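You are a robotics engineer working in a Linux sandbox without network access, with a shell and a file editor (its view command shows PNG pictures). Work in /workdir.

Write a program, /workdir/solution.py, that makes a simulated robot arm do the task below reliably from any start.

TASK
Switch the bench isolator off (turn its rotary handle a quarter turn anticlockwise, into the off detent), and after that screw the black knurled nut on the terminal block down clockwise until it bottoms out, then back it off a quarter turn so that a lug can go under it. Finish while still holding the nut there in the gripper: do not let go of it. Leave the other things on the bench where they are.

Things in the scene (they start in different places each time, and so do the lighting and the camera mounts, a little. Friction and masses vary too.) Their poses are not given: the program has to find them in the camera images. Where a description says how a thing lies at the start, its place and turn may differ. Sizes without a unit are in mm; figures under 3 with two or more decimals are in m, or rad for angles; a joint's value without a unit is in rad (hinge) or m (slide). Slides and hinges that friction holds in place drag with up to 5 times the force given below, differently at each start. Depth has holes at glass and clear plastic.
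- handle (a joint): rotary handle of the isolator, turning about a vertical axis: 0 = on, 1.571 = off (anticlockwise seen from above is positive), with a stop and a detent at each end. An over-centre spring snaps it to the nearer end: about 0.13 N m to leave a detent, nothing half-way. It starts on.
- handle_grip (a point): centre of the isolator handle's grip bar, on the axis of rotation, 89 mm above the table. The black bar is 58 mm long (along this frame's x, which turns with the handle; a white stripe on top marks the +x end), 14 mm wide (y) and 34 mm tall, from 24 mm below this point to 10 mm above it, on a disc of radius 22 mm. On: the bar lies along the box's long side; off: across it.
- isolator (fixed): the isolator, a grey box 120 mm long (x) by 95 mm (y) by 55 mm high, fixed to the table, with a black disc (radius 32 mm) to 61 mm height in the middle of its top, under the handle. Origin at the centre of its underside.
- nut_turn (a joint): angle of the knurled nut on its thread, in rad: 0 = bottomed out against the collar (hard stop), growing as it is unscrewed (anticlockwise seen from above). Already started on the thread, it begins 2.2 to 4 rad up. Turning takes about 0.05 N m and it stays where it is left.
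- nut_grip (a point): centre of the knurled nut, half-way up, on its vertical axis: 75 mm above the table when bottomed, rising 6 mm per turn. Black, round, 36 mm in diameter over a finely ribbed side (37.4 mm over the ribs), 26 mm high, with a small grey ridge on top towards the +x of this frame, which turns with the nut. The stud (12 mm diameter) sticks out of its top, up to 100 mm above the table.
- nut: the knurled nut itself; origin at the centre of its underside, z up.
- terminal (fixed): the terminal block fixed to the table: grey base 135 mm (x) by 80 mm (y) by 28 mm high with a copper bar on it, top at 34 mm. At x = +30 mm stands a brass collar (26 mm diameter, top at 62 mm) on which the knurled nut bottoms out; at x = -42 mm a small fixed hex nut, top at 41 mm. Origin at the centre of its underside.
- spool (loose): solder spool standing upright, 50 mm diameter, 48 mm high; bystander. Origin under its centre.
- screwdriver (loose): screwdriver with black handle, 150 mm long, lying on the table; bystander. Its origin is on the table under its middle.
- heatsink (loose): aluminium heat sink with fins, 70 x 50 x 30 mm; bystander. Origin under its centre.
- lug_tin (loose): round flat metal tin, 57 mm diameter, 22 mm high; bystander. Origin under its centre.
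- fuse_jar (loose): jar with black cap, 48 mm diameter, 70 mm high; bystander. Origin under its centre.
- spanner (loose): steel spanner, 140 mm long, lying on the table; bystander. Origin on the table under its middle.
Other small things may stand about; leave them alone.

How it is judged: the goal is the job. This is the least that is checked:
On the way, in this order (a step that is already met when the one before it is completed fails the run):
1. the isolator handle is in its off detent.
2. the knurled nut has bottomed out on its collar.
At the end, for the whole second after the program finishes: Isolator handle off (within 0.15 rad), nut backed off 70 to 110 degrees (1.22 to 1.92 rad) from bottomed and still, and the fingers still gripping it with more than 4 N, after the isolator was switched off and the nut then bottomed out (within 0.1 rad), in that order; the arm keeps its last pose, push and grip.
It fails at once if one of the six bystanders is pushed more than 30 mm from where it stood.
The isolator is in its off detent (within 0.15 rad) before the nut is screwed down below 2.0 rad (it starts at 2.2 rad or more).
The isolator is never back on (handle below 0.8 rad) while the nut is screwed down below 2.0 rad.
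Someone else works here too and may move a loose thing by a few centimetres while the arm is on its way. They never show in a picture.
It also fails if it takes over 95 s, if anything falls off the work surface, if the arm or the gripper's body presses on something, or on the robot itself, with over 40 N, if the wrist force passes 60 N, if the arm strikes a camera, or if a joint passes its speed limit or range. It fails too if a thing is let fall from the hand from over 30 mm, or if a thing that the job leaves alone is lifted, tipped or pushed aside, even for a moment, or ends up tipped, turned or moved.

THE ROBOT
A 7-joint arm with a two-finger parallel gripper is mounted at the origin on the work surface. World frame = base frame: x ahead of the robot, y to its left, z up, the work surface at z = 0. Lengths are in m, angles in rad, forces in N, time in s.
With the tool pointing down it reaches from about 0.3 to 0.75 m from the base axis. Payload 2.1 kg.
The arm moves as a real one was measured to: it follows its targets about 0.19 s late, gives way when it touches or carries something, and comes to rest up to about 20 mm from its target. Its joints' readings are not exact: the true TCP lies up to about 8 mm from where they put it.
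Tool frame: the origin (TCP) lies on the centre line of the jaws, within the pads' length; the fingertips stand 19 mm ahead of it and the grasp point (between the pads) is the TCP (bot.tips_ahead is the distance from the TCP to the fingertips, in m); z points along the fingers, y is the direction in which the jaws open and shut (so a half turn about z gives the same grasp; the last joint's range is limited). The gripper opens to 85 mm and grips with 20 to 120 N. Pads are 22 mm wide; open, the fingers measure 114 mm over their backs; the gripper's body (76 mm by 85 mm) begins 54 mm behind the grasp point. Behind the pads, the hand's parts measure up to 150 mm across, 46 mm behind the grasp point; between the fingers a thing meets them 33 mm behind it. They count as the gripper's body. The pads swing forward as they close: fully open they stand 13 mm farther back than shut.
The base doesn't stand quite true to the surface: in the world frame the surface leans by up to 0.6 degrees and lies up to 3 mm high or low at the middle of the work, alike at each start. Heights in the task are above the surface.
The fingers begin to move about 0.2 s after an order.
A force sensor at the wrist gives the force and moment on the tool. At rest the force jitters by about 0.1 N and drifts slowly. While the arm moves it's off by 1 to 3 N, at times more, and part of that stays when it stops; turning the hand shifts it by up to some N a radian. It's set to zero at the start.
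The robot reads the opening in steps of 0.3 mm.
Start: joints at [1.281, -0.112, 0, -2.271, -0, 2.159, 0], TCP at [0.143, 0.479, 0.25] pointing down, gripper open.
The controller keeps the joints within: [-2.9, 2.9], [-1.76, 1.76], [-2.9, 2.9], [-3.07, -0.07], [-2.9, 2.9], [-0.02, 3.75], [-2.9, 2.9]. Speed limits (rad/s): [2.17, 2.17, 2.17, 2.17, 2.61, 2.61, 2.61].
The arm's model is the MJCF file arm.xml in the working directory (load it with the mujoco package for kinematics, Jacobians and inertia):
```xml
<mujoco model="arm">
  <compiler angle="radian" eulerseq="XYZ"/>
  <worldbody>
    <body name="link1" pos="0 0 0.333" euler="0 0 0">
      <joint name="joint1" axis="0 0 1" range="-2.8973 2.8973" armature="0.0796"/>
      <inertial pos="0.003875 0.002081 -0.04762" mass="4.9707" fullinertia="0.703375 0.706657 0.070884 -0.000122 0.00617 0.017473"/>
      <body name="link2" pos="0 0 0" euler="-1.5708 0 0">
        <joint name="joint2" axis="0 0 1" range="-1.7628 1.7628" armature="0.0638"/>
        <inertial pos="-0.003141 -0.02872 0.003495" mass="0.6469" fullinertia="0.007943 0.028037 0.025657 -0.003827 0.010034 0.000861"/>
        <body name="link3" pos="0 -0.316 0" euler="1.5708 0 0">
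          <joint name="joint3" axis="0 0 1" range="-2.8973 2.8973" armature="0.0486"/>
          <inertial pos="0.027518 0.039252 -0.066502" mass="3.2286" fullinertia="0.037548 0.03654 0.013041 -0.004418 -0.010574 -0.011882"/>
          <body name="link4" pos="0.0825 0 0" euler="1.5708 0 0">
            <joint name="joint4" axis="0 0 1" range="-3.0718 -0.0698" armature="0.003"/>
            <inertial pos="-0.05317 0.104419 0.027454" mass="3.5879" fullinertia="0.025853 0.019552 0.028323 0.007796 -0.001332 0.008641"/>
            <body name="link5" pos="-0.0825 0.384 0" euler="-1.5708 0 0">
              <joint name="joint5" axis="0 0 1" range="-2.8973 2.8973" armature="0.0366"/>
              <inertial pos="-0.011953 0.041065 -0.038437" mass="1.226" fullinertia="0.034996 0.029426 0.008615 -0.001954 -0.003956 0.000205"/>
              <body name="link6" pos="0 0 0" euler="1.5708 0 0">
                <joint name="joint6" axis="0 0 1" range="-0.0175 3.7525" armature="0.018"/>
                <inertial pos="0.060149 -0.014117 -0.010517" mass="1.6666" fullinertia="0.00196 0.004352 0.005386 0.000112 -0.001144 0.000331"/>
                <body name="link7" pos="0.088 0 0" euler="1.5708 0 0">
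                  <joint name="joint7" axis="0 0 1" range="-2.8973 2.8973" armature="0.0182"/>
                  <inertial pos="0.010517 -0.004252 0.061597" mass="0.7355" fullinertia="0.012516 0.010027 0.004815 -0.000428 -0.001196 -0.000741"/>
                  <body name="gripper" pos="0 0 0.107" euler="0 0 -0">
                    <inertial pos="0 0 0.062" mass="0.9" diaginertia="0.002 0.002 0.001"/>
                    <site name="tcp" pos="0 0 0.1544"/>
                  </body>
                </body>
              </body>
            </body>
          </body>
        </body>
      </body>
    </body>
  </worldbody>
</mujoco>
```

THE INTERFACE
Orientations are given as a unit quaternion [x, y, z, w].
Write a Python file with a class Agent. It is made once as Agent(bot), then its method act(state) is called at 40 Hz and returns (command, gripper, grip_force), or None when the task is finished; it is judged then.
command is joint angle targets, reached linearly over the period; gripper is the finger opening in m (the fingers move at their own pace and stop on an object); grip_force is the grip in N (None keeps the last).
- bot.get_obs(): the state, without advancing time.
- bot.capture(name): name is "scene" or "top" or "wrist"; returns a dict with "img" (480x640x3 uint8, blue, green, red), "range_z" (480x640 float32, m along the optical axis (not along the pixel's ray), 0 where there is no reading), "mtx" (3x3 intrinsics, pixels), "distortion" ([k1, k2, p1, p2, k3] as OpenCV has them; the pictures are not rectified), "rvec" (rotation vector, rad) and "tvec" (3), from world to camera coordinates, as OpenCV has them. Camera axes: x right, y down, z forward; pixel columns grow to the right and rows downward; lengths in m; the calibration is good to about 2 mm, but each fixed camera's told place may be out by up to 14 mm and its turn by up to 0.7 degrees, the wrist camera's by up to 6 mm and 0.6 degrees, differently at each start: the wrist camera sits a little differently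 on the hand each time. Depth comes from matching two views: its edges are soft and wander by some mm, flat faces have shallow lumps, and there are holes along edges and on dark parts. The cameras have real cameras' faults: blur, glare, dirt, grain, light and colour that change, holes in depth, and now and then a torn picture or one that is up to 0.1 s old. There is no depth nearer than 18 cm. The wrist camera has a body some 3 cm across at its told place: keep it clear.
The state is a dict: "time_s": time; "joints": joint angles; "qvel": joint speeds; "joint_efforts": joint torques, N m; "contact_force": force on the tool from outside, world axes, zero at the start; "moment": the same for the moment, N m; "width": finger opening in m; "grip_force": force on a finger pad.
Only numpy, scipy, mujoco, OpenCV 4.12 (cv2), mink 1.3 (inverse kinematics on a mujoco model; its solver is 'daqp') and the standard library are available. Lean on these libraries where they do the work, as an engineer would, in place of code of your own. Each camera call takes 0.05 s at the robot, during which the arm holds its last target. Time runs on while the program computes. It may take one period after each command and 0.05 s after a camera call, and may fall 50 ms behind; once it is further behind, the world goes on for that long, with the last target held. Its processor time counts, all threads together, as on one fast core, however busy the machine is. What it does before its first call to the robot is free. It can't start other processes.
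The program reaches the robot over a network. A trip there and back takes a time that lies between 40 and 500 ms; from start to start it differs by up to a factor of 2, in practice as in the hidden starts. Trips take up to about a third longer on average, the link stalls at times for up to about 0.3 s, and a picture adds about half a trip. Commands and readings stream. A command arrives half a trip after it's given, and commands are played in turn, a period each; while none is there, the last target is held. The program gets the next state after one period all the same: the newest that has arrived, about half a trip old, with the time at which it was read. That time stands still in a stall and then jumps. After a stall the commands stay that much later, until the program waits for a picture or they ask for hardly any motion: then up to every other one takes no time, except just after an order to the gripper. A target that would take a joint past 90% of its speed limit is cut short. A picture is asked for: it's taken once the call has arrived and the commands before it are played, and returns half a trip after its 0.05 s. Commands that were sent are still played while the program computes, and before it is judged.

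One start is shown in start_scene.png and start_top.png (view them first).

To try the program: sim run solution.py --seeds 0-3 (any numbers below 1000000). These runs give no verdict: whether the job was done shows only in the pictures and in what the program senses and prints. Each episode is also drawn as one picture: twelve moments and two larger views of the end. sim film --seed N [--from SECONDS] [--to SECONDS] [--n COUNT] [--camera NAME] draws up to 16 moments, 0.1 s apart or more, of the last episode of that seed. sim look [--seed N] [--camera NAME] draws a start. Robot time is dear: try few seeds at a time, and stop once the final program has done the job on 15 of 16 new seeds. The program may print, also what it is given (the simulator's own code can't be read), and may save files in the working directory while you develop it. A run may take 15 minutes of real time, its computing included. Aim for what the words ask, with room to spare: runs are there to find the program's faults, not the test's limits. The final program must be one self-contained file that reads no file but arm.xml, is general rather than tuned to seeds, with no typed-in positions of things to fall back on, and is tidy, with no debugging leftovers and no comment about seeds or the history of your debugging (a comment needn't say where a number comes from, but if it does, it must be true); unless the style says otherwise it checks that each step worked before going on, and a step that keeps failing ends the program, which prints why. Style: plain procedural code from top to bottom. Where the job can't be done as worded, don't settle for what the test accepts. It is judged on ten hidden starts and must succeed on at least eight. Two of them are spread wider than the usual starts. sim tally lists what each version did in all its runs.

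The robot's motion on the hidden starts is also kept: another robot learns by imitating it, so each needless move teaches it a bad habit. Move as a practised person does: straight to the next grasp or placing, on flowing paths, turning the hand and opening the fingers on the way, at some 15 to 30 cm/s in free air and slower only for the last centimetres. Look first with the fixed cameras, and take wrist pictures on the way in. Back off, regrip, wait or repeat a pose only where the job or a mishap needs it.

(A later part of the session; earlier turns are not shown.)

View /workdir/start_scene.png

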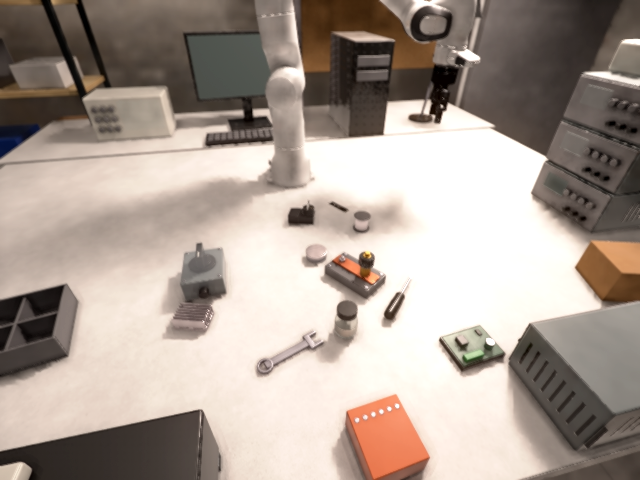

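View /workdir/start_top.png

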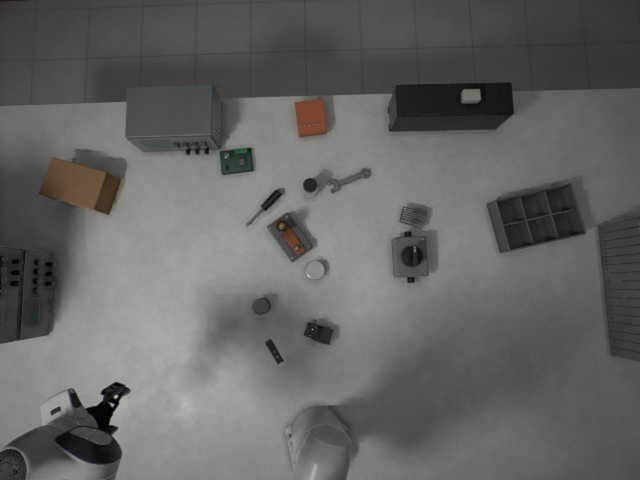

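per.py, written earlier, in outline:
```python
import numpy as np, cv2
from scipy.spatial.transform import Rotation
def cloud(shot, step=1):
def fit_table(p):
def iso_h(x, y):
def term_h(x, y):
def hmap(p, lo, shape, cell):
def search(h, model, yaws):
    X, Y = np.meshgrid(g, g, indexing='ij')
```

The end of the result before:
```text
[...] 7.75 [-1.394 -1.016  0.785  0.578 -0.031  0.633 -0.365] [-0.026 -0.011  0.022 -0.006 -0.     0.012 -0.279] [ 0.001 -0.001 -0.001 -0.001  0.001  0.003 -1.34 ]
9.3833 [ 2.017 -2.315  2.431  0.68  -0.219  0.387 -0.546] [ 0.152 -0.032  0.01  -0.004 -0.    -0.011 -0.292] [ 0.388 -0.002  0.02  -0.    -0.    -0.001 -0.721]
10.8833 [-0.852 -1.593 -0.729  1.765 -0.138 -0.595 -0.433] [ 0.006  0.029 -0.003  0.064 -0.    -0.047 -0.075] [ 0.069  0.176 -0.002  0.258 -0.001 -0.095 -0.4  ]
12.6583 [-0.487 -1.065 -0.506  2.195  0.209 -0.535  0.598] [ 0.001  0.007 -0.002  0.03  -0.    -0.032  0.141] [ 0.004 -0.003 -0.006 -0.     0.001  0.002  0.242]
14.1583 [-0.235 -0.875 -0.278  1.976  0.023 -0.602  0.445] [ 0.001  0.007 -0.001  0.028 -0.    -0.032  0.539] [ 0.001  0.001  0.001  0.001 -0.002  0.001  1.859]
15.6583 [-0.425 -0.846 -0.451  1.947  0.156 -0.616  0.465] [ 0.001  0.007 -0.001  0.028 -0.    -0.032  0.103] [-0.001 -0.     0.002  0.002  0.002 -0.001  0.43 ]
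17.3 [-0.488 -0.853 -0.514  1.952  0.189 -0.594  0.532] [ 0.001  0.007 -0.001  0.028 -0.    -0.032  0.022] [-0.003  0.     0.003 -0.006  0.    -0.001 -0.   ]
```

```bash
cd /workdir; cat > id2.py <<'E'
import pickle,numpy as np,mujoco
np.set_printoptions(precision=3,suppress=True,linewidth=170)
M=mujoco.MjModel.from_xml_path('arm.xml'); D=mujoco.MjData(M)
for f in ('578','398'):
    d=pickle.load(open(f'data/p1_{f}.pkl','rb'))
    t=np.array([s['time_s'] for s,c in d['log']]); q=np.array([s['joints'] for s,c in d['log']]); v=np.array([s['qvel'] for s,c in d['log']])
    tau=np.array([s['joint_efforts'] for s,c in d['log']]); c=np.array([c[0] for s,c in d['log']])
    G=[];Js=[];Ms=[]
    from scipy.signal import savgol_filter
    acc=savgol_filter(v,9,2,deriv=1,delta=.025,axis=0)
    for a,b in zip(q,v):
        D.qpos[:]=a; D.qvel[:]=b; mujoco.mj_forward(M,D); G.append(D.qfrc_bias.copy()); J=np.zeros((6,7)); mujoco.mj_jacSite(M,D,J[:3],J[3:],0); Js.append(J)
        o=np.zeros(7); mujoco.mj_mulM(M,D,o,acc[len(Ms)]); Ms.append(o)
    G=np.array(G);Js=np.array(Js);Ms=np.array(Ms)
    gaps=np.nonzero(np.diff(t)>.06)[0]; ok=np.array([not any(-8<k-g<12 for g in gaps) for k in range(len(t))])
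    for lag in np.arange(4.5,8.1,.5):
        A=[];B=[]
        for k in np.nonzero(ok)[0]:
            if k<10: continue
            i=int(lag); cc=c[k-i]*(1-lag+i)+c[k-i-1]*(lag-i)
            e=cc-q[k]; J=Js[k].copy()
            A.append(np.column_stack([np.diag(e),-np.diag(v[k]),J[:3].T@J[:3]@e,J[3:].T@J[3:]@e,-J[:3].T@J[:3]@v[k],-J[3:].T@J[3:]@v[k]])); B.append(tau[k]-G[k])
        A=np.vstack(A);B=np.concatenate(B); x=np.linalg.lstsq(A,B,rcond=None)[0]
        x0=np.array([40,30,50,25,35,25,10,4,6,5,5,3,2,1,400,15,37,2])
        print(lag,np.std(A@x-B).round(3),np.std(A@x0-B).round(3),x[:7],x[7:14],x[14:18])
    r=tau-G-Ms
    for j in range(7):
        m=ok&(abs(v[:,j])>.03)
        if m.sum()>10:
            A=np.column_stack([np.sign(v[m,j]),v[m,j],np.ones(m.sum())]); x=np.linalg.lstsq(A,r[m,j],rcond=None)[0]; print(j,m.sum(),x,np.std(A@x-r[m,j]))
    print(Js[300][2],Js[600][2])
E
python id2.py
```

```text
4.5 0.383 2.047 [   38.708    48.901    38.511    29.502 -3403.05     22.259     2.701] [ 7.585 11.029 -8.622  8.182  5.14   4.356  0.435] [251.342   7.016  44.548   1.299]
5.0 0.351 1.764 [   40.152    47.827    38.667    31.429 -3115.814    22.224     2.665] [  7.376  10.281 -11.52    8.51    6.342   4.268   0.4  ] [263.744   8.565  43.934   1.525]
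5.5 0.324 1.483 [   41.277    46.596    38.859    33.145 -2840.319    22.138     2.571] [  7.066   9.501 -14.445   8.7     7.432   4.15    0.354] [275.23   10.159  42.815   1.721]
6.0 0.301 1.208 [   42.261    44.965    39.062    34.648 -2552.652    22.        2.391] [  6.691   8.656 -18.11    8.789   8.498   4.022   0.295] [287.116  11.897  41.509   1.903]
6.5 0.285 0.941 [   42.961    43.43     39.244    35.736 -2303.64     21.88      2.171] [  6.235   7.853 -21.978   8.696   9.424   3.845   0.233] [297.401  13.387  39.667   2.001]
7.0 0.276 0.696 [   43.531    41.77     39.37     36.359 -2070.663    21.788     1.888] [  5.723   7.06  -26.877   8.451  10.315   3.63    0.166] [307.348  14.688  37.604   2.034]
7.5 0.277 0.501 [   43.873    40.481    39.43     36.435 -1895.465    21.778     1.613] [  5.158   6.364 -31.726   8.024  11.1     3.351   0.104] [315.074  15.48   35.033   1.962]
8.0 0.285 0.437 [   44.098    39.314    39.4      35.916 -1751.486    21.845     1.324] [  4.553   5.723 -37.398   7.448  11.884   3.015   0.047] [321.824  15.863  32.251   1.819]
0 118 [ 0.77  -0.509 -0.77 ] 0.06285032974460741
1 114 [ 1.172  0.485 -1.872] 0.1556444851284032
3 93 [ 1.03  -0.484  1.09 ] 0.05882414140285491
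5 62 [0.324 0.008 0.324] 0.031276591724755
6 312 [ 0.524 -0.038 -0.011] 0.028944000831773915
[ 0.    -0.599 -0.004  0.418 -0.001  0.084 -0.   ] [-0.    -0.579 -0.002  0.431 -0.001  0.09   0.   ]
4.5 0.253 1.669 [   38.352    31.624    41.58     27.44  -1339.356    28.009     6.847] [  6.313   6.197 -13.311   6.903  -2.085   4.457   1.06 ] [282.694   8.721  41.074   1.45 ]
5.0 0.229 1.281 [   41.857    33.656    42.236    29.949 -1185.303    27.903     8.09 ] [  6.387   6.406 -16.449   7.202  -2.728   4.143   1.192] [294.499  10.367  39.342   1.613]
5.5 0.225 0.909 [   44.368    35.944    42.861    31.966 -1023.471    27.783     9.264] [  6.217   6.604 -20.019   7.306  -3.222   3.8     1.279] [303.764  11.591  37.001   1.673]
6.0 0.246 0.586 [  46.136   38.634   43.474   33.528 -849.684   27.728   10.285] [  5.873   6.826 -24.653   7.266  -3.101   3.457   1.31 ] [311.506  12.314  34.333   1.633]
6.5 0.282 0.431 [  46.757   41.749   43.884   34.237 -737.085   27.921   10.861] [  5.334   7.032 -29.164   7.006  -1.958   3.125   1.252] [316.637  12.135  31.239   1.461]
7.0 0.331 0.599 [  46.439   45.243   44.119   34.231 -676.375   28.341   11.064] [  4.666   7.216 -34.156   6.605   0.481   2.805   1.131] [319.858  11.13   27.934   1.199]
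7.5 0.378 0.924 [  45.411   48.365   44.139   33.59  -685.272   28.843   10.975] [  3.939   7.221 -38.076   6.077   3.362   2.467   0.973] [321.248   9.756  24.375   0.924]
8.0 0.427 1.294 [  43.675   50.735   44.01    32.461 -731.577   29.353   10.695] [  3.172   7.015 -41.91    5.484   6.851   2.107   0.798] [321.031   8.093  20.714   0.658]
0 135 [ 0.808 -0.23  -0.559] 0.07270498947309417
1 132 [ 1.015 -0.013 -1.367] 0.31425722615890117
2 28 [0.636 0.097 0.35 ] 0.09543402303263952
3 129 [ 0.903 -0.058  1.048] 0.12686254152004625
5 100 [ 0.74  -0.178  0.018] 0.06305006660783091
6 348 [ 0.529 -0.059 -0.001] 0.035051898225691165
[-0.    -0.444  0.001  0.383  0.     0.084 -0.   ] [ 0.    -0.621  0.     0.444  0.     0.091  0.   ]
```

```bash
cd /workdir; cat > v2.py <<'E'
import pickle,numpy as np,cv2
rows=[]
for i in range(8):
    c=pickle.load(open(f'data/st{i}.pkl','rb'))['wrist']
    im=c['img']; z=c['range_z']; dm=np.dstack([(z>0)*255]*3).astype(np.uint8)
    rows.append(np.hstack([cv2.resize(x[310:420,a:a+120],None,fx=2,fy=2,interpolation=cv2.INTER_NEAREST) for x in (im,dm) for a in (70,360)]))
cv2.imwrite('pics/a.png',np.hstack([np.vstack(rows[:4]),np.vstack(rows[4:])]))
from per import *
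rows=[]
for f in ('578','398'):
    d=pickle.load(open(f'data/p1_{f}.pkl','rb')); row=[];row2=[]
    for tag,a,c,b in d['shots'][5:]:
        p=cloud(c); pl=fit_table(p); h=p[:,2]-p[:,:2]@pl[:2]-pl[2]
        m=(h>.075)&(np.linalg.norm(p[:,:2]-d['nut'][:2],axis=1)<.05); top=np.median(p[m,2]); 
        ctr=(p[m,:2].max(0)+p[m,:2].min(0))/2
        print(f,tag,ctr,top,np.median(h[m]),pl)
        g=np.linspace(-.025,.025,400); X,Y=np.meshgrid(g,-g); P=np.stack([X+ctr[0],Y+ctr[1],X*0+top],-1).reshape(-1,3)
        uv=cv2.projectPoints(P,np.array(c['rvec']),np.array(c['tvec']),c['mtx'],np.array(c['distortion']))[0].reshape(400,400,2).astype(np.float32)
        im=cv2.remap(c['img'],uv,None,cv2.INTER_LINEAR); row.append(cv2.normalize(np.sqrt(im.astype(np.float32)),None,0,255,cv2.NORM_MINMAX).astype(np.uint8))
        H=np.zeros((480,640),np.float32); H[c['range_z']>0]=p[:,2]
        hh=cv2.remap(H,uv,None,cv2.INTER_NEAREST); row2.append(cv2.applyColorMap(np.clip((hh-top+.008)/.02*255,0,255).astype(np.uint8),cv2.COLORMAP_TURBO))
    rows+=[np.hstack(row),np.hstack(row2)]
cv2.imwrite('pics/b.png',np.vstack(rows))
E
python v2.py
```

View /workdir/pics/a.png

View /workdir/pics/b.png

```text
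578 nut0 [ 0.55453991 -0.15114579] 0.09439302915342983 0.09179506621955799 [ 0.01767457 -0.00483999 -0.00798631]
578 nut1 [ 0.55425652 -0.15139615] 0.09444196294987178 0.09185850138841234 [ 0.01755168 -0.00483223 -0.00791917]
578 nut2 [ 0.55690468 -0.16298283] 0.09442935385926601 0.09177873999817762 [ 0.00048965 -0.0064323   0.00134712]
578 nut3 [ 0.55671885 -0.16305335] 0.0944392906011485 0.09178119106818132 [ 0.00051389 -0.00661071  0.00131129]
398 nut0 [0.58445707 0.25071937] 0.09469132054723885 0.09152587636114959 [ 0.01308315  0.00705836 -0.00628605]
398 nut1 [0.58465788 0.25104675] 0.09457862779199544 0.09148691786017694 [ 0.01306138  0.00703311 -0.00634671]
398 nut2 [0.58107874 0.24223551] 0.09453555603788437 0.09144541141156935 [ 0.01109349 -0.00188476 -0.00289654]
398 nut3 [0.58086169 0.24038295] 0.09453108754734753 0.09142590248971365 [ 0.01116772 -0.00196303 -0.0029112 ]
```

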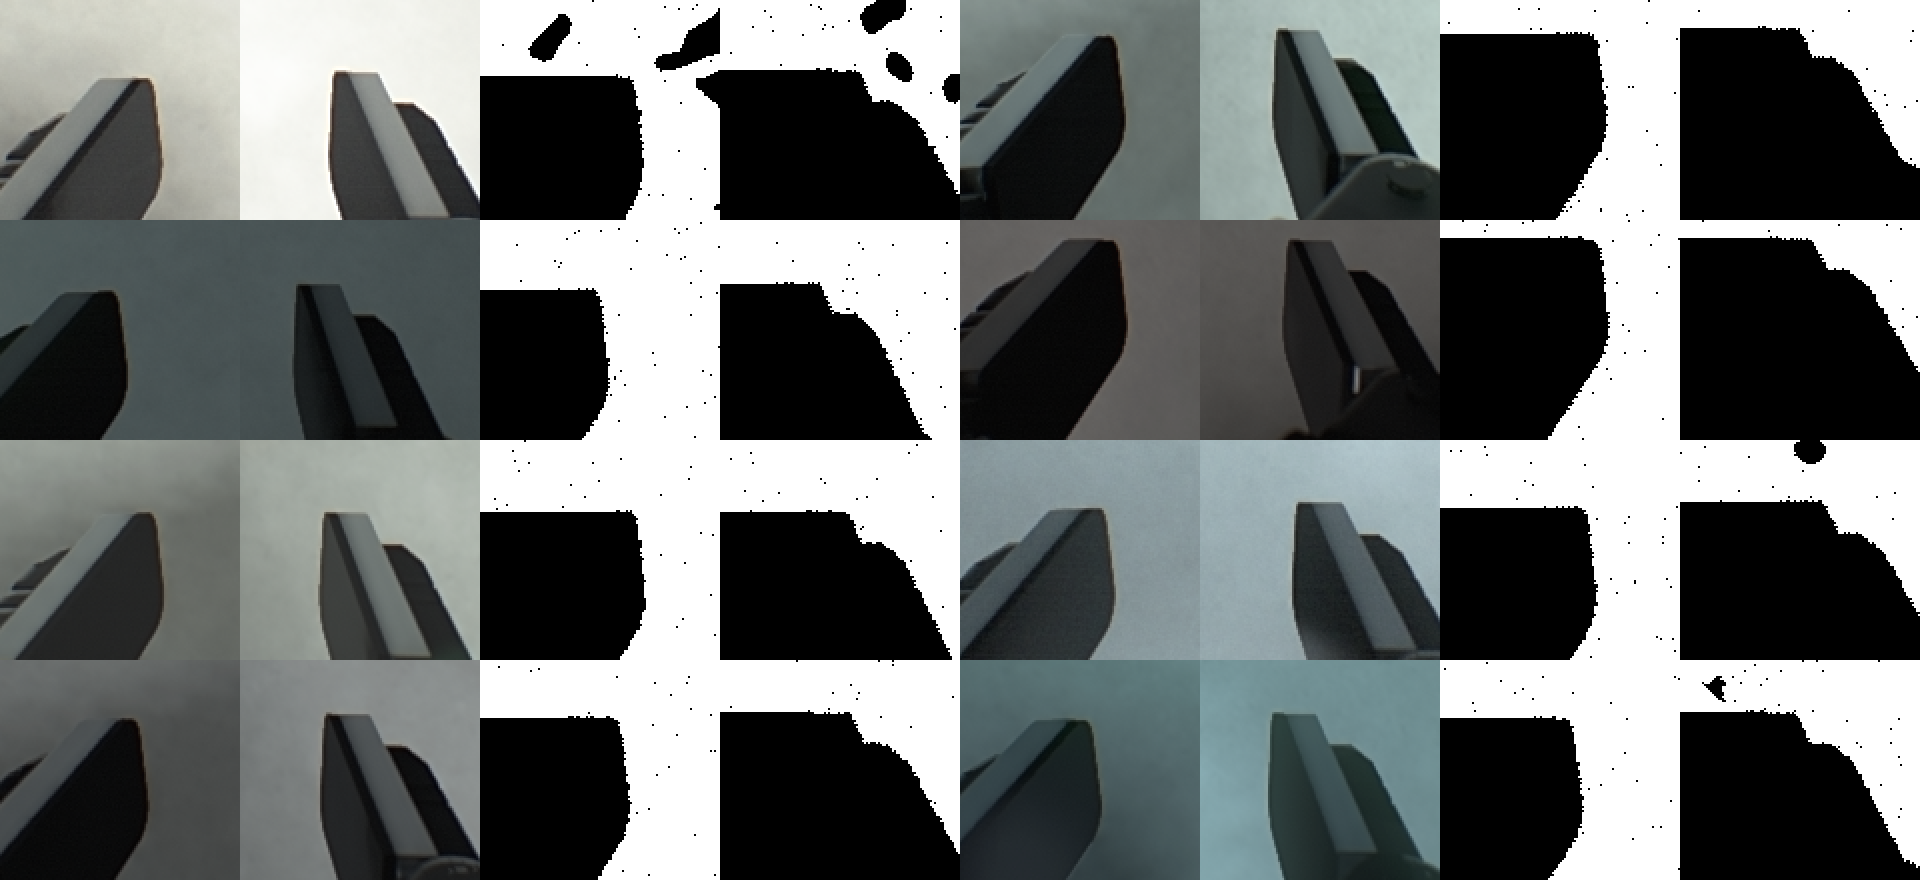

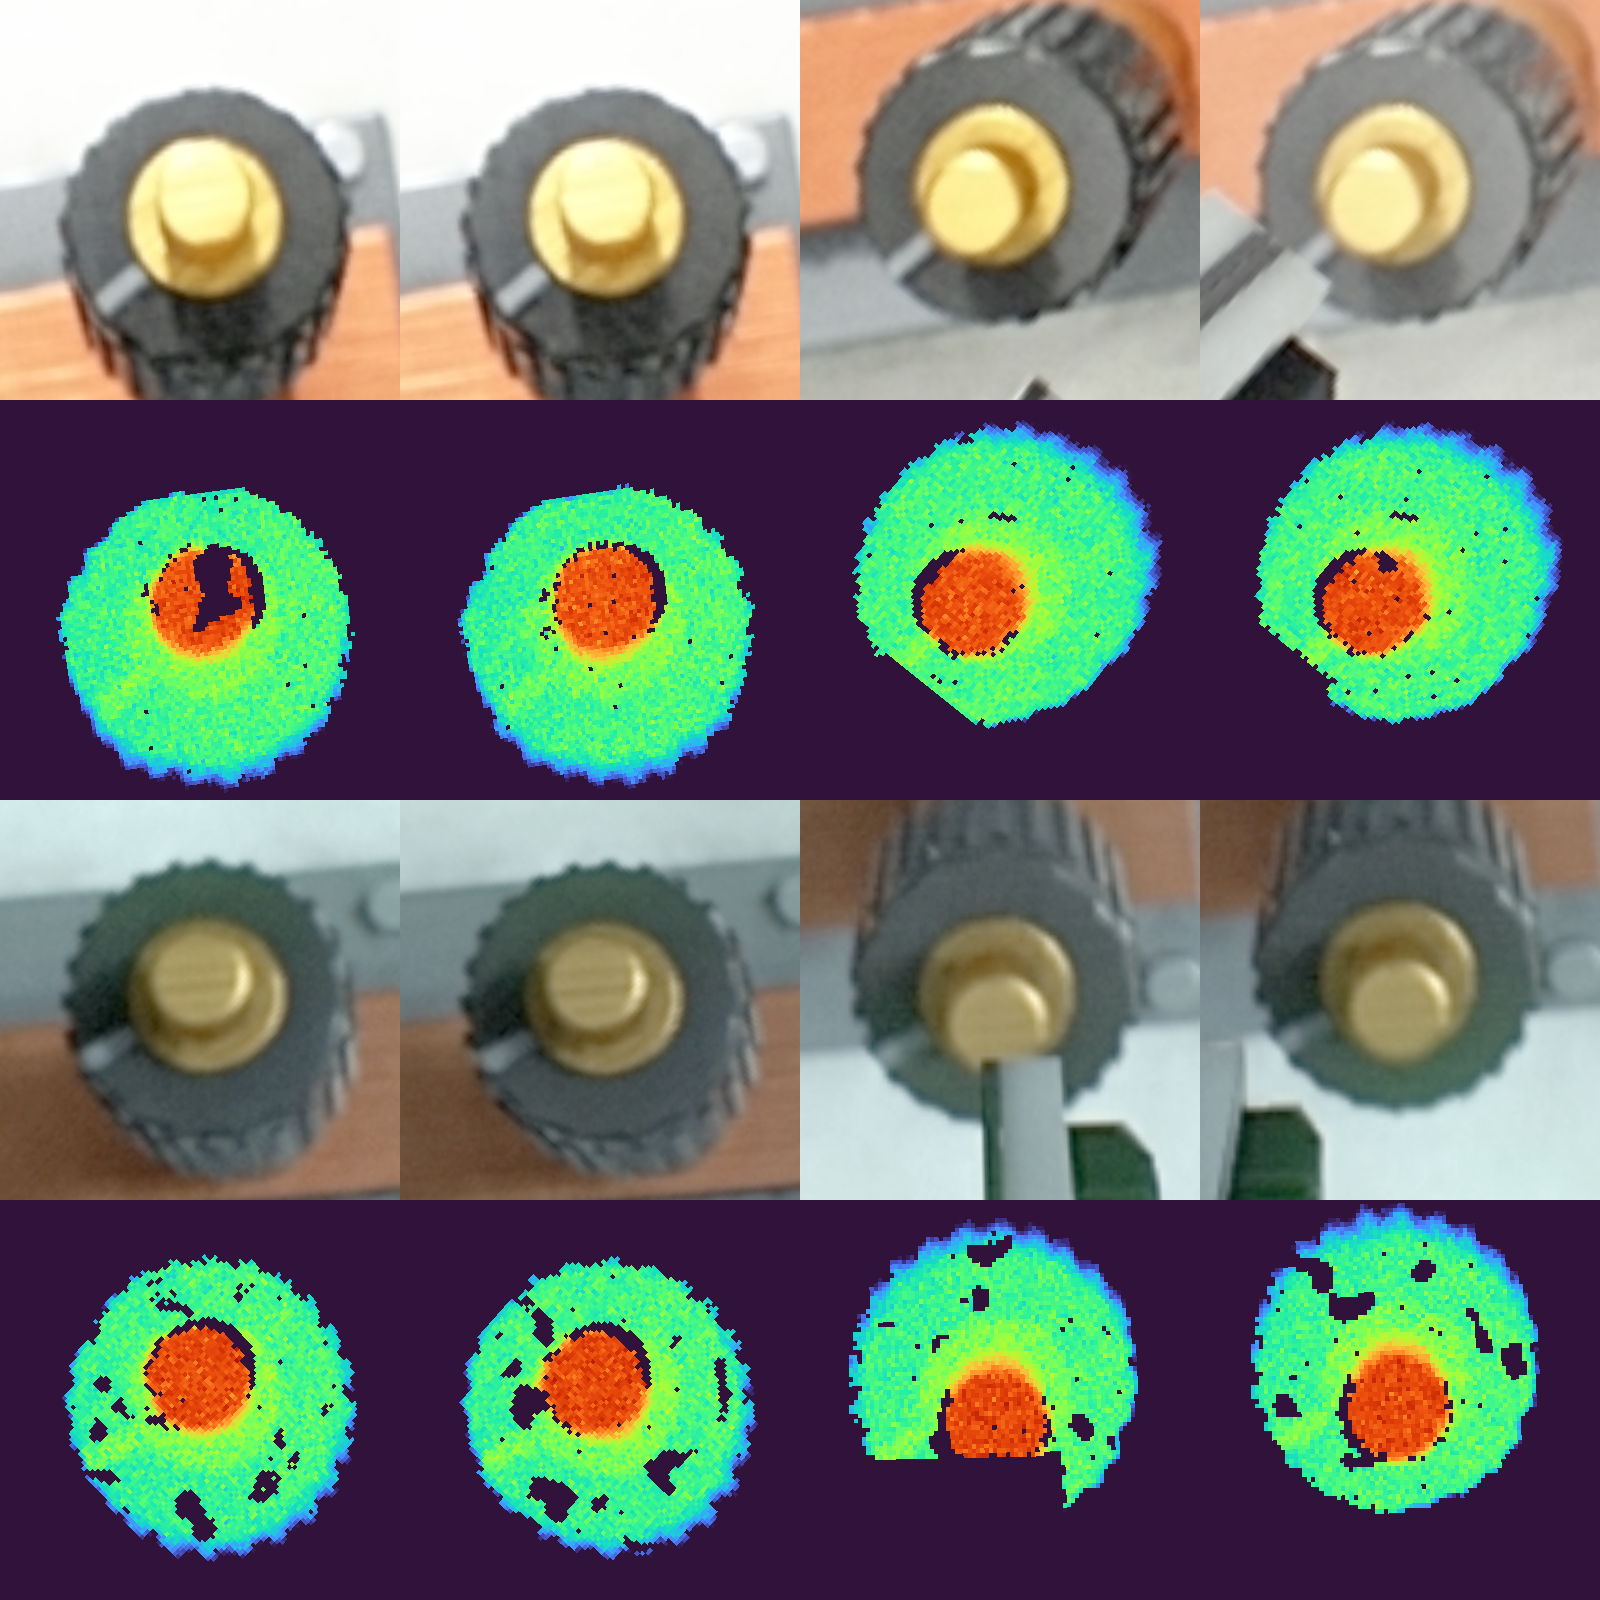

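```bash
cd /workdir; cat > solution.py <<'E'
"""Switch the isolator off, screw the terminal nut down to its stop, back it off a quarter turn.

The job is written top to bottom in job(). Functions that move the arm are generators: each
value they yield is the command for one control period.
"""
from collections import deque
from types import SimpleNamespace

import cv2
import mink
import mujoco
import numpy as np
from scipy.interpolate import BPoly
from scipy.ndimage import gaussian_filter1d, median_filter

DT = 0.025
UP = np.array([0.0, 0.0, 1.0])
QUARTER_TURN = np.pi / 2
ATTEMPTS = 3

# The arm's servo, as a spring and damper in the joints plus one at the tool, with dry friction.
# The values are a rough fit to logged motion.
JOINT_STIFFNESS = np.diag([40.0, 30, 50, 25, 35, 25, 10])
JOINT_DAMPING = np.diag([4.0, 6, 5, 5, 3, 2, 1])
TOOL_STIFFNESS = np.diag([400.0, 400, 400, 15, 15, 15])
TOOL_DAMPING = np.diag([37.0, 37, 37, 2, 2, 2])
JOINT_FRICTION = np.array([1.3, 1.1, 0.9, 0.95, 0.5, 0.6, 0.5])
UNCARRIED_WEIGHT = 2.5      # N by which the servo lets the hand sag
LAG_STEPS = 8               # periods from a command until its effect is read back
WRIST_LIMIT = 2.75          # usable range of the last joint, either way

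TRAVEL_SPEED = 0.28
APPROACH_SPEED = 0.15
TURN_SPEED = 1.4
CREEP_SPEED = 0.25          # rad/s at which the nut meets its stop
BUMP_FORCE = 15.0
STOP_TORQUE = 0.5           # N m, twice the most that the thread drags

# Heights of the TCP above the table. When gripping, the fingertips stay above 70 mm.
LOOK_HEIGHT = 0.19
HANDLE_HEIGHT = 0.092
NUT_HEIGHT = 0.088

FULLY_OPEN = 0.085
BAR_WIDTH = 0.014
NUT_WIDTH = 0.037
NUT_TOP = 0.091
NUT_LEAST_TURN, NUT_MOST_TURN = 2.2, 4.0
THREAD_LEAD = 0.006 / (2 * np.pi)

# Tool-frame corners of the open pads that make the two upper right corners of the fingers'
# outline in a wrist picture.
PAD_CORNERS = np.array([[-0.011, 0.0427, 0.006], [-0.011, -0.0503, 0.006]])


class JobFailed(Exception):
    """A step keeps failing; the message says why."""


# ---------------------------------------------------------------- seeing

def isolator_shape(x, y):
    """Height of the isolator in its own frame, without the bar's ends, which turn."""
    height = 0.055 * ((abs(x) < 0.060) & (abs(y) < 0.0475))
    height[np.hypot(x, y) < 0.032] = 0.065
    height[np.hypot(x, y) < 0.008] = 0.099
    return height


def terminal_shape(x, y):
    """Height of the terminal block in its own frame, moved to the nut's axis."""
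    height = 0.030 * ((abs(x + 0.030) < 0.0675) & (abs(y) < 0.040))
    height[np.hypot(x, y) < NUT_WIDTH / 2] = NUT_TOP
    return height


def turned(xy, yaw):
    """Planar points (last axis x, y) as seen from a frame turned by yaw."""
    c, s = np.cos(yaw), np.sin(yaw)
    return xy @ np.array([[c, -s], [s, c]])


def project(shot, points):
    return cv2.projectPoints(points.reshape(-1, 3), shot["rvec"], shot["tvec"],
                             shot["mtx"], shot["distortion"])[0][:, 0]


def rays_through(shot, pixels):
    """Camera-frame rays of unit depth."""
    flat = cv2.undistortPoints(pixels[:, None].astype(float), shot["mtx"], shot["distortion"])
    return np.column_stack([flat[:, 0], np.ones(len(pixels))])


def take_picture(arm, camera):
    """A capture, with the wrist camera's told place corrected, and its rotation as a matrix."""
    shot = dict(arm.bot.capture(camera))
    for key in ("mtx", "distortion", "rvec", "tvec"):
        shot[key] = np.squeeze(np.array(shot[key], float))
    shot["rotation"] = cv2.Rodrigues(shot["rvec"])[0]
    if camera == "wrist":
        shot["tvec"] += arm.camera_shift
    arm.recent.extend([arm.joints] * arm.recent.maxlen)
    return shot


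def points_over_table(shot, centre, reach, stride):
    """Points near centre as (x, y, height above the table), and the table's z at centre."""
    rows, cols = np.nonzero(shot["range_z"][::stride, ::stride] > 0)
    rows, cols = rows * stride, cols * stride
    if len(rows) == 0:
        return np.empty((0, 3)), 0.0
    points = rays_through(shot, np.column_stack([cols, rows])) * shot["range_z"][rows, cols, None]
    points = (points - shot["tvec"]) @ shot["rotation"]
    points = points[np.all(abs(points[:, :2] - centre) < reach, axis=1)]

    basis = np.column_stack([points[:, :2] - centre, np.ones(len(points))])
    plane = np.zeros(3)
    for band in (0.03, 0.012, 0.006, 0.004):
        flat = np.flatnonzero(abs(points[:, 2] - basis @ plane) < band)[::7]
        plane = np.linalg.lstsq(basis[flat], points[flat, 2], rcond=None)[0]
    points[:, 2] -= basis @ plane
    return points, plane[2]


def match_shape(points, shape, centre, reach, cell, yaws):
    """Slide and turn a shape over the points' height map. A misfit of 1 is bare table."""
    size = np.round(2 * np.broadcast_to(reach, 2) / cell).astype(int)
    corner = centre - size * cell / 2
    cells = np.floor((points[:, :2] - corner) / cell).astype(int)
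    inside = np.all((cells >= 0) & (cells < size), axis=1)
    heights = np.full(size, -1.0)
    np.maximum.at(heights, tuple(cells[inside].T), points[inside, 2])
    seen = (heights > -1).astype(np.float32)
    heights = np.clip(heights, 0, 0.12).astype(np.float32)

    half = round(0.112 / cell)
    grid = np.moveaxis(np.mgrid[-half:half + 1, -half:half + 1], 0, -1) * cell
    rim = np.ones((2 * round(0.008 / cell) + 1,) * 2, np.uint8)
    fits = []
    for yaw in yaws:
        model = shape(*np.moveaxis(turned(grid, yaw), -1, 0)).astype(np.float32)
        footprint = cv2.dilate((model > 0).astype(np.float32), rim)
        # Squared height error over the footprint; a cell without depth costs a quarter.
        error = (cv2.matchTemplate(heights ** 2, footprint, cv2.TM_CCORR)
                 - 2 * cv2.matchTemplate(heights, model, cv2.TM_CCORR)
                 + cv2.matchTemplate(0.25 + 0.75 * seen, model ** 2, cv2.TM_CCORR))
        best = np.array(np.unravel_index(error.argmin(), error.shape))
        fits.append(SimpleNamespace(xy=corner + (best + half + 0.5) * cell, yaw=yaw,
                                    misfit=error.min() / np.sum(model ** 2)))
    return min(fits, key=lambda fit: fit.misfit)


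def survey_bench(arm):
    """Rough poses of the isolator and the terminal from the two fixed cameras."""
    centre, reach = np.array([0.52, 0.0]), np.array([0.42, 0.66])
    searches = {"isolator": (isolator_shape, np.radians(np.arange(0, 180, 12))),
                "terminal block": (terminal_shape, np.radians(np.arange(0, 360, 15)))}
    found = {name: [] for name in searches}
    for _ in range(ATTEMPTS):
        for camera in ("top", "scene"):
            points, _ = points_over_table(take_picture(arm, camera), centre, reach, stride=1)
            for name, (shape, yaws) in searches.items():
                fit = match_shape(points, shape, centre, reach, 0.005, yaws)
                if fit.misfit < 0.24:
                    found[name].append(fit)
        if all(found.values()):
            break
    poses = []
    for name, fits in found.items():
        if not fits:
            raise JobFailed(f"the fixed cameras do not show the {name}")
        best = min(fits, key=lambda fit: fit.misfit)
        best.xy = np.mean([f.xy for f in fits if np.linalg.norm(f.xy - best.xy) < 0.05], axis=0)
        poses.append(best)
    return poses


def calibrate_wrist_camera(arm):
    """Find how far the camera is from its told place, from where it sees the open fingers.

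    The fingers are too near to give depth, so they show as holes with sharp corners.
    """
    corner = np.full((32, 32), -1, np.float32)
    for row in range(16, 32):
        corner[row, :16 + (row - 16) // 3] = 3
    tcp, rotation = tool_pose(arm, arm.state["joints"])
    pads = tcp + PAD_CORNERS @ rotation.T
    for _ in range(ATTEMPTS):
        shot = take_picture(arm, "wrist")
        cornerness = cv2.filter2D((shot["range_z"] == 0).astype(np.float32), -1, corner)
        pixels = []
        for u, v in project(shot, pads).astype(int) - 36:
            pixels.append(np.add(cv2.minMaxLoc(cornerness[v:v + 72, u:u + 72])[3], (u, v)))
        # The shift puts each pad corner on the ray through its pixel.
        across = [np.eye(3) - np.outer(ray, ray) / (ray @ ray)
                  for ray in rays_through(shot, np.array(pixels))]
        told = pads @ shot["rotation"].T + shot["tvec"]
        miss = np.concatenate([a @ point for a, point in zip(across, told)])
        shift = np.linalg.lstsq(np.vstack(across), -miss, rcond=None)[0]
        if abs(shift).max() < 0.012 and np.linalg.norm(np.vstack(across) @ shift + miss) < 0.002:
            arm.camera_shift = shift
            return
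    print("The fingers were not made out; using the wrist camera's told place.")


def look_closely(arm, shape, rough, name):
    """Refine a rough pose with a wrist picture."""
    for _ in range(ATTEMPTS):
        shot = take_picture(arm, "wrist")
        points, table = points_over_table(shot, rough.xy, 0.155, stride=2)
        fit = match_shape(points, shape, rough.xy, 0.155, 0.003,
                          rough.yaw + np.radians(np.arange(-20, 21, 4)))
        fit = match_shape(points, shape, fit.xy, 0.12, 0.0015,
                          fit.yaw + np.radians(np.arange(-3, 4)))
        if fit.misfit < 0.2:
            fit.table, fit.points, fit.shot = table, points, shot
            return fit
    raise JobFailed(f"the wrist camera does not show the {name}")


def bar_lies_across(isolator):
    """Whether the close look shows the handle's bar across the box, that is, off."""
    local = turned(isolator.points[:, :2] - isolator.xy, isolator.yaw)
    bar = local[(isolator.points[:, 2] > 0.085) & (np.hypot(*local.T) < 0.032)]
    along, across = np.sum(abs(bar) > 0.014, axis=0)
    return across > 2 * along + 10


def read_ridge(terminal):
    """The nut's angle up from its stop, from the grey ridge on its top; None if unclear."""
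    angles = np.radians(np.arange(0, 360, 2))
    headings = terminal.yaw + angles
    spokes = np.column_stack([np.cos(headings), np.sin(headings), np.zeros_like(angles)])
    ring = [*terminal.xy, terminal.table + NUT_TOP + 0.001] \
        + np.linspace(0.012, 0.016, 5)[:, None, None] * spokes
    pixels = project(terminal.shot, ring).reshape(5, -1, 2).astype(np.float32)
    grey = cv2.remap(terminal.shot["img"].min(axis=2), pixels, None, cv2.INTER_LINEAR)
    profile = gaussian_filter1d(np.median(grey, axis=0), 2, mode="wrap")
    contrast = np.minimum(profile - np.roll(profile, 8), profile - np.roll(profile, -8))
    contrast[angles > NUT_MOST_TURN + 0.25] = 0
    angle = angles[contrast.argmax()]
    rival = contrast[abs(angles - angle) > 0.3].max()
    return angle if contrast.max() > 2 * rival + 1 else None


# ---------------------------------------------------------------- moving

def make_arm(bot):
    """The kinematic model and everything that the motions remember."""
    model = mujoco.MjModel.from_xml_path("arm.xml")
    elbow_up = mink.PostureTask(model, cost=np.array([0, 0, 0.1, 0, 0, 0, 0]))
    elbow_up.set_target(np.zeros(7))
    return SimpleNamespace(
        bot=bot, state=None, model=model, data=mujoco.MjData(model),
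        solver=mink.Configuration(model), tasks=[mink.FrameTask("tcp", "site", 1.0, 1.0), elbow_up],
        position=None, yaw=None, joints=None, speeds=np.zeros(7), recent=deque(maxlen=LAG_STEPS + 3),
        sliding=np.zeros(7), trim=np.zeros(7), opening=FULLY_OPEN, grip=40.0,
        holding=False, force_zero=np.zeros(3), camera_shift=np.zeros(3))


def tool_pose(arm, joints):
    arm.data.qpos[:] = joints
    mujoco.mj_kinematics(arm.model, arm.data)
    return arm.data.site_xpos[0].copy(), arm.data.site_xmat[0].reshape(3, 3).copy()


def measured_pose(arm):
    """The TCP's position and the hand's yaw, within a half turn of the planned yaw."""
    position, rotation = tool_pose(arm, arm.state["joints"])
    x, y = turned(rotation[:2, 0], arm.yaw)
    return position, arm.yaw + np.arctan2(y, x)


def turning_torque(arm):
    """Torque on the hand about its own axis, anticlockwise from above."""
    return -tool_pose(arm, arm.state["joints"])[1][:, 2] @ arm.state["moment"]


def command(arm, position, yaw):
    """One period's command for a pose with the tool pointing down.

    The joint targets lead the plan by what the soft servo needs to follow it. What error is
    left is trimmed away; while the hand holds something fixed, the trim yields to it instead.
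    """
    facing = mink.SO3.from_rpy_radians(np.pi, 0.0, yaw)
    arm.tasks[0].set_target(mink.SE3.from_rotation_and_translation(facing, position))
    arm.solver.update(arm.joints)
    for _ in range(3):
        arm.solver.integrate_inplace(mink.solve_ik(arm.solver, arm.tasks, 1.0, "daqp", 1e-6), 1.0)
    joints = arm.solver.q.copy()
    speeds = (joints - arm.joints) / DT

    jacobian, inertial = np.zeros((6, 7)), np.zeros(7)
    arm.data.qpos[:] = joints
    mujoco.mj_forward(arm.model, arm.data)
    mujoco.mj_jacSite(arm.model, arm.data, jacobian[:3], jacobian[3:], 0)
    mujoco.mj_mulM(arm.model, arm.data, inertial, np.clip((speeds - arm.speeds) / DT, -4, 4))
    stiffness = JOINT_STIFFNESS + jacobian.T @ TOOL_STIFFNESS @ jacobian
    damping = JOINT_DAMPING + jacobian.T @ TOOL_DAMPING @ jacobian
    arm.sliding = np.clip(arm.sliding + speeds * DT / 0.003, -1, 1)
    torque = (inertial + damping @ speeds + JOINT_FRICTION * arm.sliding
              + UNCARRIED_WEIGHT * jacobian[2])

    if arm.holding:
        force = arm.state["contact_force"] - arm.force_zero
        force = force - np.clip(force, -2.0, 2.0)
        arm.trim += 1.5 * DT * np.linalg.solve(stiffness, jacobian[:3].T @ force)
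    else:
        errors = np.array(arm.recent)[:6] - arm.state["joints"]
        error = min(errors, key=np.linalg.norm)
        arm.trim += 2.0 * DT * np.clip(error, -0.01, 0.01) / (1 + (speeds @ speeds) / 0.5 ** 2)
    arm.trim = np.clip(arm.trim, -0.04, 0.04)

    arm.position, arm.yaw, arm.joints, arm.speeds = position, yaw, joints, speeds
    arm.recent.append(joints)
    target = joints + np.linalg.solve(stiffness, torque) + arm.trim
    low, high = arm.model.jnt_range.T
    return np.clip(target, low + 0.03, high - 0.03), arm.opening, arm.grip


def hold_until(arm, done, timeout):
    """Keep the pose until done() or the timeout; returns done()."""
    for _ in range(round(timeout / DT)):
        if done():
            break
        yield command(arm, arm.position, arm.yaw)
    return done()


def progress(cruise_time, speed_up, slow_down):
    """Share of the way done after each period, with smooth starting and stopping."""
    total = max(cruise_time + (speed_up + slow_down) / 2, speed_up + slow_down)
    t = np.linspace(0, total, round(total / DT) + 1)[1:]
    ramp = np.clip(np.minimum(t / speed_up, (total - t) / slow_down), 0, 1)
    distance = np.cumsum(1 - np.cos(np.pi * ramp))
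    return distance / distance[-1]


def curve_to(arm, goal, yaw, rise, drop, speed, slow_down):
    """Poses along a curve that leaves straight up by rise and comes straight down by drop."""
    start = arm.position
    knots = np.array([start, start + UP * rise / 2, start + UP * rise,
                      goal + UP * drop, goal + UP * drop / 2, goal])
    u = np.linspace(0, 1, 400)
    path = BPoly(knots[:, None], [0, 1])(u)
    radius = np.linalg.norm(path[:, :2], axis=1)
    too_near_base = min(0.33, radius[0], radius[-1]) - radius.min()
    path[:, :2] *= (1 + too_near_base * np.sin(np.pi * u) ** 2 / radius)[:, None]
    length = np.append(0, np.cumsum(np.linalg.norm(np.diff(path, axis=0), axis=1)))

    bearing_change = np.arctan2(goal[1], goal[0]) - np.arctan2(start[1], start[0])
    wrist_turn = abs(bearing_change - (yaw - arm.yaw))
    shares = progress(max(length[-1] / speed, wrist_turn / TURN_SPEED), 0.4, slow_down)
    at = np.interp(shares * length[-1], length, u)
    positions = np.column_stack([np.interp(at, u, axis) for axis in path.T])
    return list(zip(positions, arm.yaw + (yaw - arm.yaw) * shares))


def travel_over(arm, xy, yaw):
    """Go to the place over xy from which the wrist camera looks, opening the fingers on the way."""
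    # A little ahead of the thing, so that the fingers do not hide it.
    goal = np.append(xy + 0.012 * np.array([np.cos(yaw), np.sin(yaw)]), LOOK_HEIGHT)
    rise = max(LOOK_HEIGHT + 0.01 - arm.position[2], 0.0)
    drop = min(0.05, np.linalg.norm(goal[:2] - arm.position[:2]) / 4)
    for position, heading in curve_to(arm, goal, yaw, rise, drop, TRAVEL_SPEED, 0.55):
        if position[2] > LOOK_HEIGHT - 0.06:
            arm.opening = FULLY_OPEN
        yield command(arm, position, heading)


def take_hold(arm, goal, yaw, width, grip):
    """Come down on a fixed thing of known width and grip it; returns whether it is held."""
    arm.opening, arm.grip = width + 0.028, grip
    arm.force_zero = arm.state["contact_force"].copy()
    drop = 0.7 * (arm.position[2] - goal[2])
    for position, heading in curve_to(arm, goal, yaw, 0.0, drop, APPROACH_SPEED, 0.55):
        if np.linalg.norm(arm.state["contact_force"] - arm.force_zero) > BUMP_FORCE:
            print("The hand touched something on its way down.")
            return False
        yield command(arm, position, heading)

    def lined_up():
        miss = measured_pose(arm)[0] - goal
        return np.hypot(*miss[:2]) < 0.003 and miss[2] < 0.02

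    yield from hold_until(arm, lined_up, 1.0)
    arm.opening = 0.0
    yield from hold_until(arm, lambda: arm.state["width"] < width + 0.014, 1.0)
    arm.holding, arm.force_zero = True, arm.state["contact_force"].copy()
    return (yield from hold_until(arm, lambda: is_holding(arm, width), 1.0))


def is_holding(arm, width):
    return abs(arm.state["width"] - width) < 0.004 and arm.state["grip_force"] > 0.4 * arm.grip


def let_go(arm, width):
    """Open the fingers until they are clear of the thing."""
    arm.opening = width + 0.04
    if not (yield from hold_until(arm, lambda: arm.state["width"] > width + 0.008, 2.0)):
        raise JobFailed("the fingers do not open")
    arm.holding = False


def turn_to(arm, yaw, lead=0.0):
    """Turn the hand on the spot, rising by lead per radian."""
    start, angle = arm.position, yaw - arm.yaw
    for step in angle * progress(abs(angle) / TURN_SPEED, 0.35, 0.5):
        yield command(arm, start + UP * lead * step, yaw - angle + step)


# ---------------------------------------------------------------- the job

def switch_off(arm, isolator):
    """Turn the handle a quarter turn anticlockwise and let go of it."""
    # Of the two ways to grip the bar, take the one that leaves the last joint room for the turn.
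    bearing = np.arctan2(isolator.xy[1], isolator.xy[0])
    lowest = -WRIST_LIMIT + QUARTER_TURN + 0.1
    isolator.yaw = bearing - lowest - (bearing - isolator.yaw - lowest) % np.pi

    for _ in range(ATTEMPTS):
        yield from travel_over(arm, isolator.xy, isolator.yaw)
        isolator = look_closely(arm, isolator_shape, isolator, "isolator")
        if bar_lies_across(isolator):
            return
        goal = np.append(isolator.xy, isolator.table + HANDLE_HEIGHT)
        is_off = False
        if (yield from take_hold(arm, goal, isolator.yaw, BAR_WIDTH, grip=30.0)):
            off_yaw = isolator.yaw + QUARTER_TURN
            yield from turn_to(arm, off_yaw)
            # A bar that still lies flat between the pads has turned as far as the hand has.
            is_off = yield from hold_until(
                arm, lambda: abs(measured_pose(arm)[1] - off_yaw) < 0.1
                and is_holding(arm, BAR_WIDTH), 1.0)
        yield from let_go(arm, BAR_WIDTH)
        if is_off:
            return
        print("The handle did not come round to off.")
    raise JobFailed("the isolator could not be switched off, so the nut was left alone")


def screw_down(arm, free_turn):
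    """Turn clockwise, briskly for free_turn and then slowly; returns whether the stop was felt."""
    start_yaw, speed, loaded = arm.yaw, 0.0, 0
    torque_zero = turning_torque(arm)
    while arm.joints[6] < WRIST_LIMIT and is_holding(arm, NUT_WIDTH):
        loaded = loaded + 1 if turning_torque(arm) - torque_zero > STOP_TORQUE else 0
        if loaded == 2:
            return True
        left = max(free_turn - (start_yaw - arm.yaw), 0.0)
        speed = min(speed + 4.0 * DT, TURN_SPEED, np.sqrt(CREEP_SPEED ** 2 + 2 * 3.0 * left))
        yield command(arm, arm.position - UP * THREAD_LEAD * speed * DT, arm.yaw - speed * DT)
    return False


def back_off(arm):
    """Turn the bottomed nut back a quarter turn; returns whether it is held still there."""
    bottom_yaw = measured_pose(arm)[1]
    goal_yaw = bottom_yaw + QUARTER_TURN
    yield from turn_to(arm, goal_yaw, THREAD_LEAD)
    return (yield from hold_until(
        arm, lambda: abs(measured_pose(arm)[1] - goal_yaw) < 0.1
        and abs(arm.state["qvel"]).max() < 0.02 and is_holding(arm, NUT_WIDTH), 2.0))


def set_nut(arm, terminal):
    """Screw the nut down to its stop in one stroke, back it off and keep hold of it."""
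    least_turn = NUT_LEAST_TURN
    for _ in range(ATTEMPTS):
        # Arrive with the last joint wound back far enough for the longest stroke.
        bearing = np.arctan2(terminal.xy[1], terminal.xy[0])
        wrist = np.clip(bearing - arm.yaw, -WRIST_LIMIT + 0.2, WRIST_LIMIT - NUT_MOST_TURN - 0.4)
        yield from travel_over(arm, terminal.xy, bearing - wrist)
        terminal = look_closely(arm, terminal_shape, terminal, "terminal block")
        expected_turn = max(read_ridge(terminal) or 0.0, least_turn)
        goal = np.append(terminal.xy, terminal.table + NUT_HEIGHT)
        if not (yield from take_hold(arm, goal, arm.yaw, NUT_WIDTH, grip=70.0)):
            print("The nut was not gripped.")
        else:
            least_turn = 0.0
            if not (yield from screw_down(arm, expected_turn - 0.2)):
                print("The nut's stop was not felt.")
            elif not (yield from back_off(arm)):
                print("The nut did not back off a quarter turn.")
            else:
                return
        yield from let_go(arm, NUT_WIDTH)
    raise JobFailed("the nut could not be bottomed out and backed off")


def job(arm):
    arm.joints = np.array(arm.state["joints"])
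    arm.position, rotation = tool_pose(arm, arm.joints)
    arm.yaw = np.arctan2(rotation[1, 0], rotation[0, 0])
    try:
        isolator, terminal = survey_bench(arm)
        calibrate_wrist_camera(arm)
        yield from switch_off(arm, isolator)
        yield from set_nut(arm, terminal)
        print("Done: isolator off, nut bottomed out, backed off a quarter turn and held.")
    except JobFailed as reason:
        print(f"Stopped: {reason}.")


class Agent:
    def __init__(self, bot):
        self.arm = make_arm(bot)
        self.commands = job(self.arm)

    def act(self, state):
        self.arm.state = state
        return next(self.commands, None)
E
cat > t1.py <<'E'
import pickle,numpy as np,cv2,time
import solution as S
from types import SimpleNamespace as N
np.set_printoptions(precision=4,suppress=True,linewidth=170); cv2.setNumThreads(1)
om=S.match_shape
def ms(*a):
    f=om(*a); 
    if V: print('    ',a[1].__name__,f.xy,round(f.yaw,3),round(float(f.misfit),3))
    return f
S.match_shape=ms
sh={}
for i in range(8):
    V=True
    d=pickle.load(open(f'data/st{i}.pkl','rb')); arm=S.make_arm(N(capture=lambda n:d[n])); arm.state=d['st']; arm.joints=d['st']['joints']
    t=time.process_time(); S.survey_bench(arm); S.calibrate_wrist_camera(arm); sh[i]=arm.camera_shift
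    print(i,arm.camera_shift*1e3,time.process_time()-t)
print(np.mean(list(sh.values()),0))
V=False
for i,f in enumerate(('578','398')):
    d=pickle.load(open(f'data/p1_{f}.pkl','rb'))
    for tag,a,c,b in d['shots']:
        arm=S.make_arm(N(capture=lambda n:c)); arm.camera_shift=sh[i]; r=d[tag[:3]]; t=time.process_time()
        try: fit=S.look_closely(arm,S.isolator_shape if tag[0]=='i' else S.terminal_shape,N(xy=r[:2],yaw=r[2]),tag)
        except S.JobFailed as e: print(e); continue
        print(tag,fit.xy,'%.3f %.3f %.4f'%(fit.yaw,fit.misfit,fit.table),S.bar_lies_across(fit) if tag[0]=='i' else S.read_ridge(fit),round(time.process_time()-t,3))
E
python t1.py
```

```text
     isolator_shape [0.5775 0.1675] 2.304 0.124
     terminal_shape [ 0.5575 -0.1525] 0.0 0.132
     isolator_shape [0.5675 0.1625] 2.513 0.144
     terminal_shape [ 0.5475 -0.1575] 0.0 0.187
0 [ 2.155   5.3759 -2.8098] 0.85856072
     isolator_shape [ 0.3975 -0.2025] 0.838 0.114
     terminal_shape [0.5675 0.2625] 0.0 0.125
     isolator_shape [ 0.4125 -0.2225] 0.838 0.166
     terminal_shape [0.5825 0.2425] 0.0 0.196
1 [-3.6008  4.7821 -0.9569] 0.82623695
     isolator_shape [0.4925 0.2925] 2.932 0.117
     terminal_shape [ 0.6525 -0.2125] 6.021 0.11
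     isolator_shape [0.4825 0.2975] 2.932 0.136
     terminal_shape [ 0.6375 -0.2075] 5.76 0.156
2 [1.3303 5.973  0.6482] 0.8308325490000001
     isolator_shape [ 0.4125 -0.1875] 0.209 0.118
     terminal_shape [0.5525 0.2525] 6.021 0.121
     isolator_shape [ 0.4225 -0.1725] 0.419 0.153
     terminal_shape [0.5525 0.2625] 6.021 0.177
3 [ 0.644   2.4219 -3.8329] 0.8473260060000003
     isolator_shape [0.4975 0.2725] 2.932 0.105
     terminal_shape [ 0.4775 -0.2775] 5.76 0.1
     isolator_shape [0.5025 0.2675] 2.932 0.12
     terminal_shape [ 0.4875 -0.2775] 5.76 0.173
4 [ 0.3242 -0.4119  2.9487] 0.8109914119999999
     isolator_shape [ 0.5225 -0.2725] 0.0 0.12
     terminal_shape [0.5225 0.2275] 6.021 0.102
     isolator_shape [ 0.5325 -0.2775] 0.0 0.118
     terminal_shape [0.5225 0.2225] 6.021 0.19
5 [ 1.8677 -2.9386 -0.3551] 0.8023056980000005
     isolator_shape [0.4225 0.1325] 0.0 0.11
     terminal_shape [ 0.5625 -0.1425] 5.76 0.112
     isolator_shape [0.4325 0.1375] 0.0 0.148
     terminal_shape [ 0.5725 -0.1375] 5.76 0.143
6 [ 2.407   3.4555 -5.7281] 0.8456944530000001
     isolator_shape [ 0.4175 -0.2425] 2.932 0.121
     terminal_shape [0.5675 0.3925] 0.524 0.143
     isolator_shape [ 0.4175 -0.2325] 2.932 0.13
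     terminal_shape [0.5675 0.3975] 0.524 0.174
7 [-1.2371  2.7575 -2.2598] 0.8325734349999996
[ 0.0005  0.0027 -0.0015]
iso0 [0.5758 0.1638] 2.426 0.082 -0.0010 False 0.053
iso1 [0.5743 0.1638] 2.426 0.083 -0.0010 False 0.054
iso2 [0.5758 0.1638] 2.426 0.088 -0.0010 False 0.053
iso3 [0.5743 0.1653] 2.443 0.120 -0.0011 False 0.053
iso4 [0.5758 0.1623] 2.426 0.119 -0.0010 False 0.053
nut0 [ 0.5588 -0.1598] 0.157 0.069 -0.0018 3.490658503988659 0.059
nut1 [ 0.5588 -0.1583] 0.192 0.066 -0.0018 3.5604716740684323 0.058
nut2 [ 0.5573 -0.1553] 0.175 0.091 -0.0017 3.7000980142279785 0.057
nut3 [ 0.5573 -0.1553] 0.192 0.103 -0.0018 3.7000980142279785 0.059
iso0 [ 0.4138 -0.2238] 0.820 0.092 -0.0004 False 0.055
iso1 [ 0.4138 -0.2238] 0.838 0.090 -0.0004 False 0.054
iso2 [ 0.4138 -0.2238] 0.838 0.094 -0.0004 False 0.053
iso3 [ 0.4138 -0.2223] 0.820 0.116 -0.0005 False 0.055
iso4 [ 0.4108 -0.2238] 0.820 0.144 -0.0004 False 0.056
nut0 [0.5863 0.2448] 0.087 0.069 0.0005 3.490658503988659 0.06
nut1 [0.5863 0.2448] 0.070 0.074 0.0005 3.5255650890285457 0.059
nut2 [0.5848 0.2493] 0.105 0.092 0.0005 None 0.059
nut3 [0.5848 0.2478] 0.087 0.077 0.0006 3.595378259108319 0.06
```

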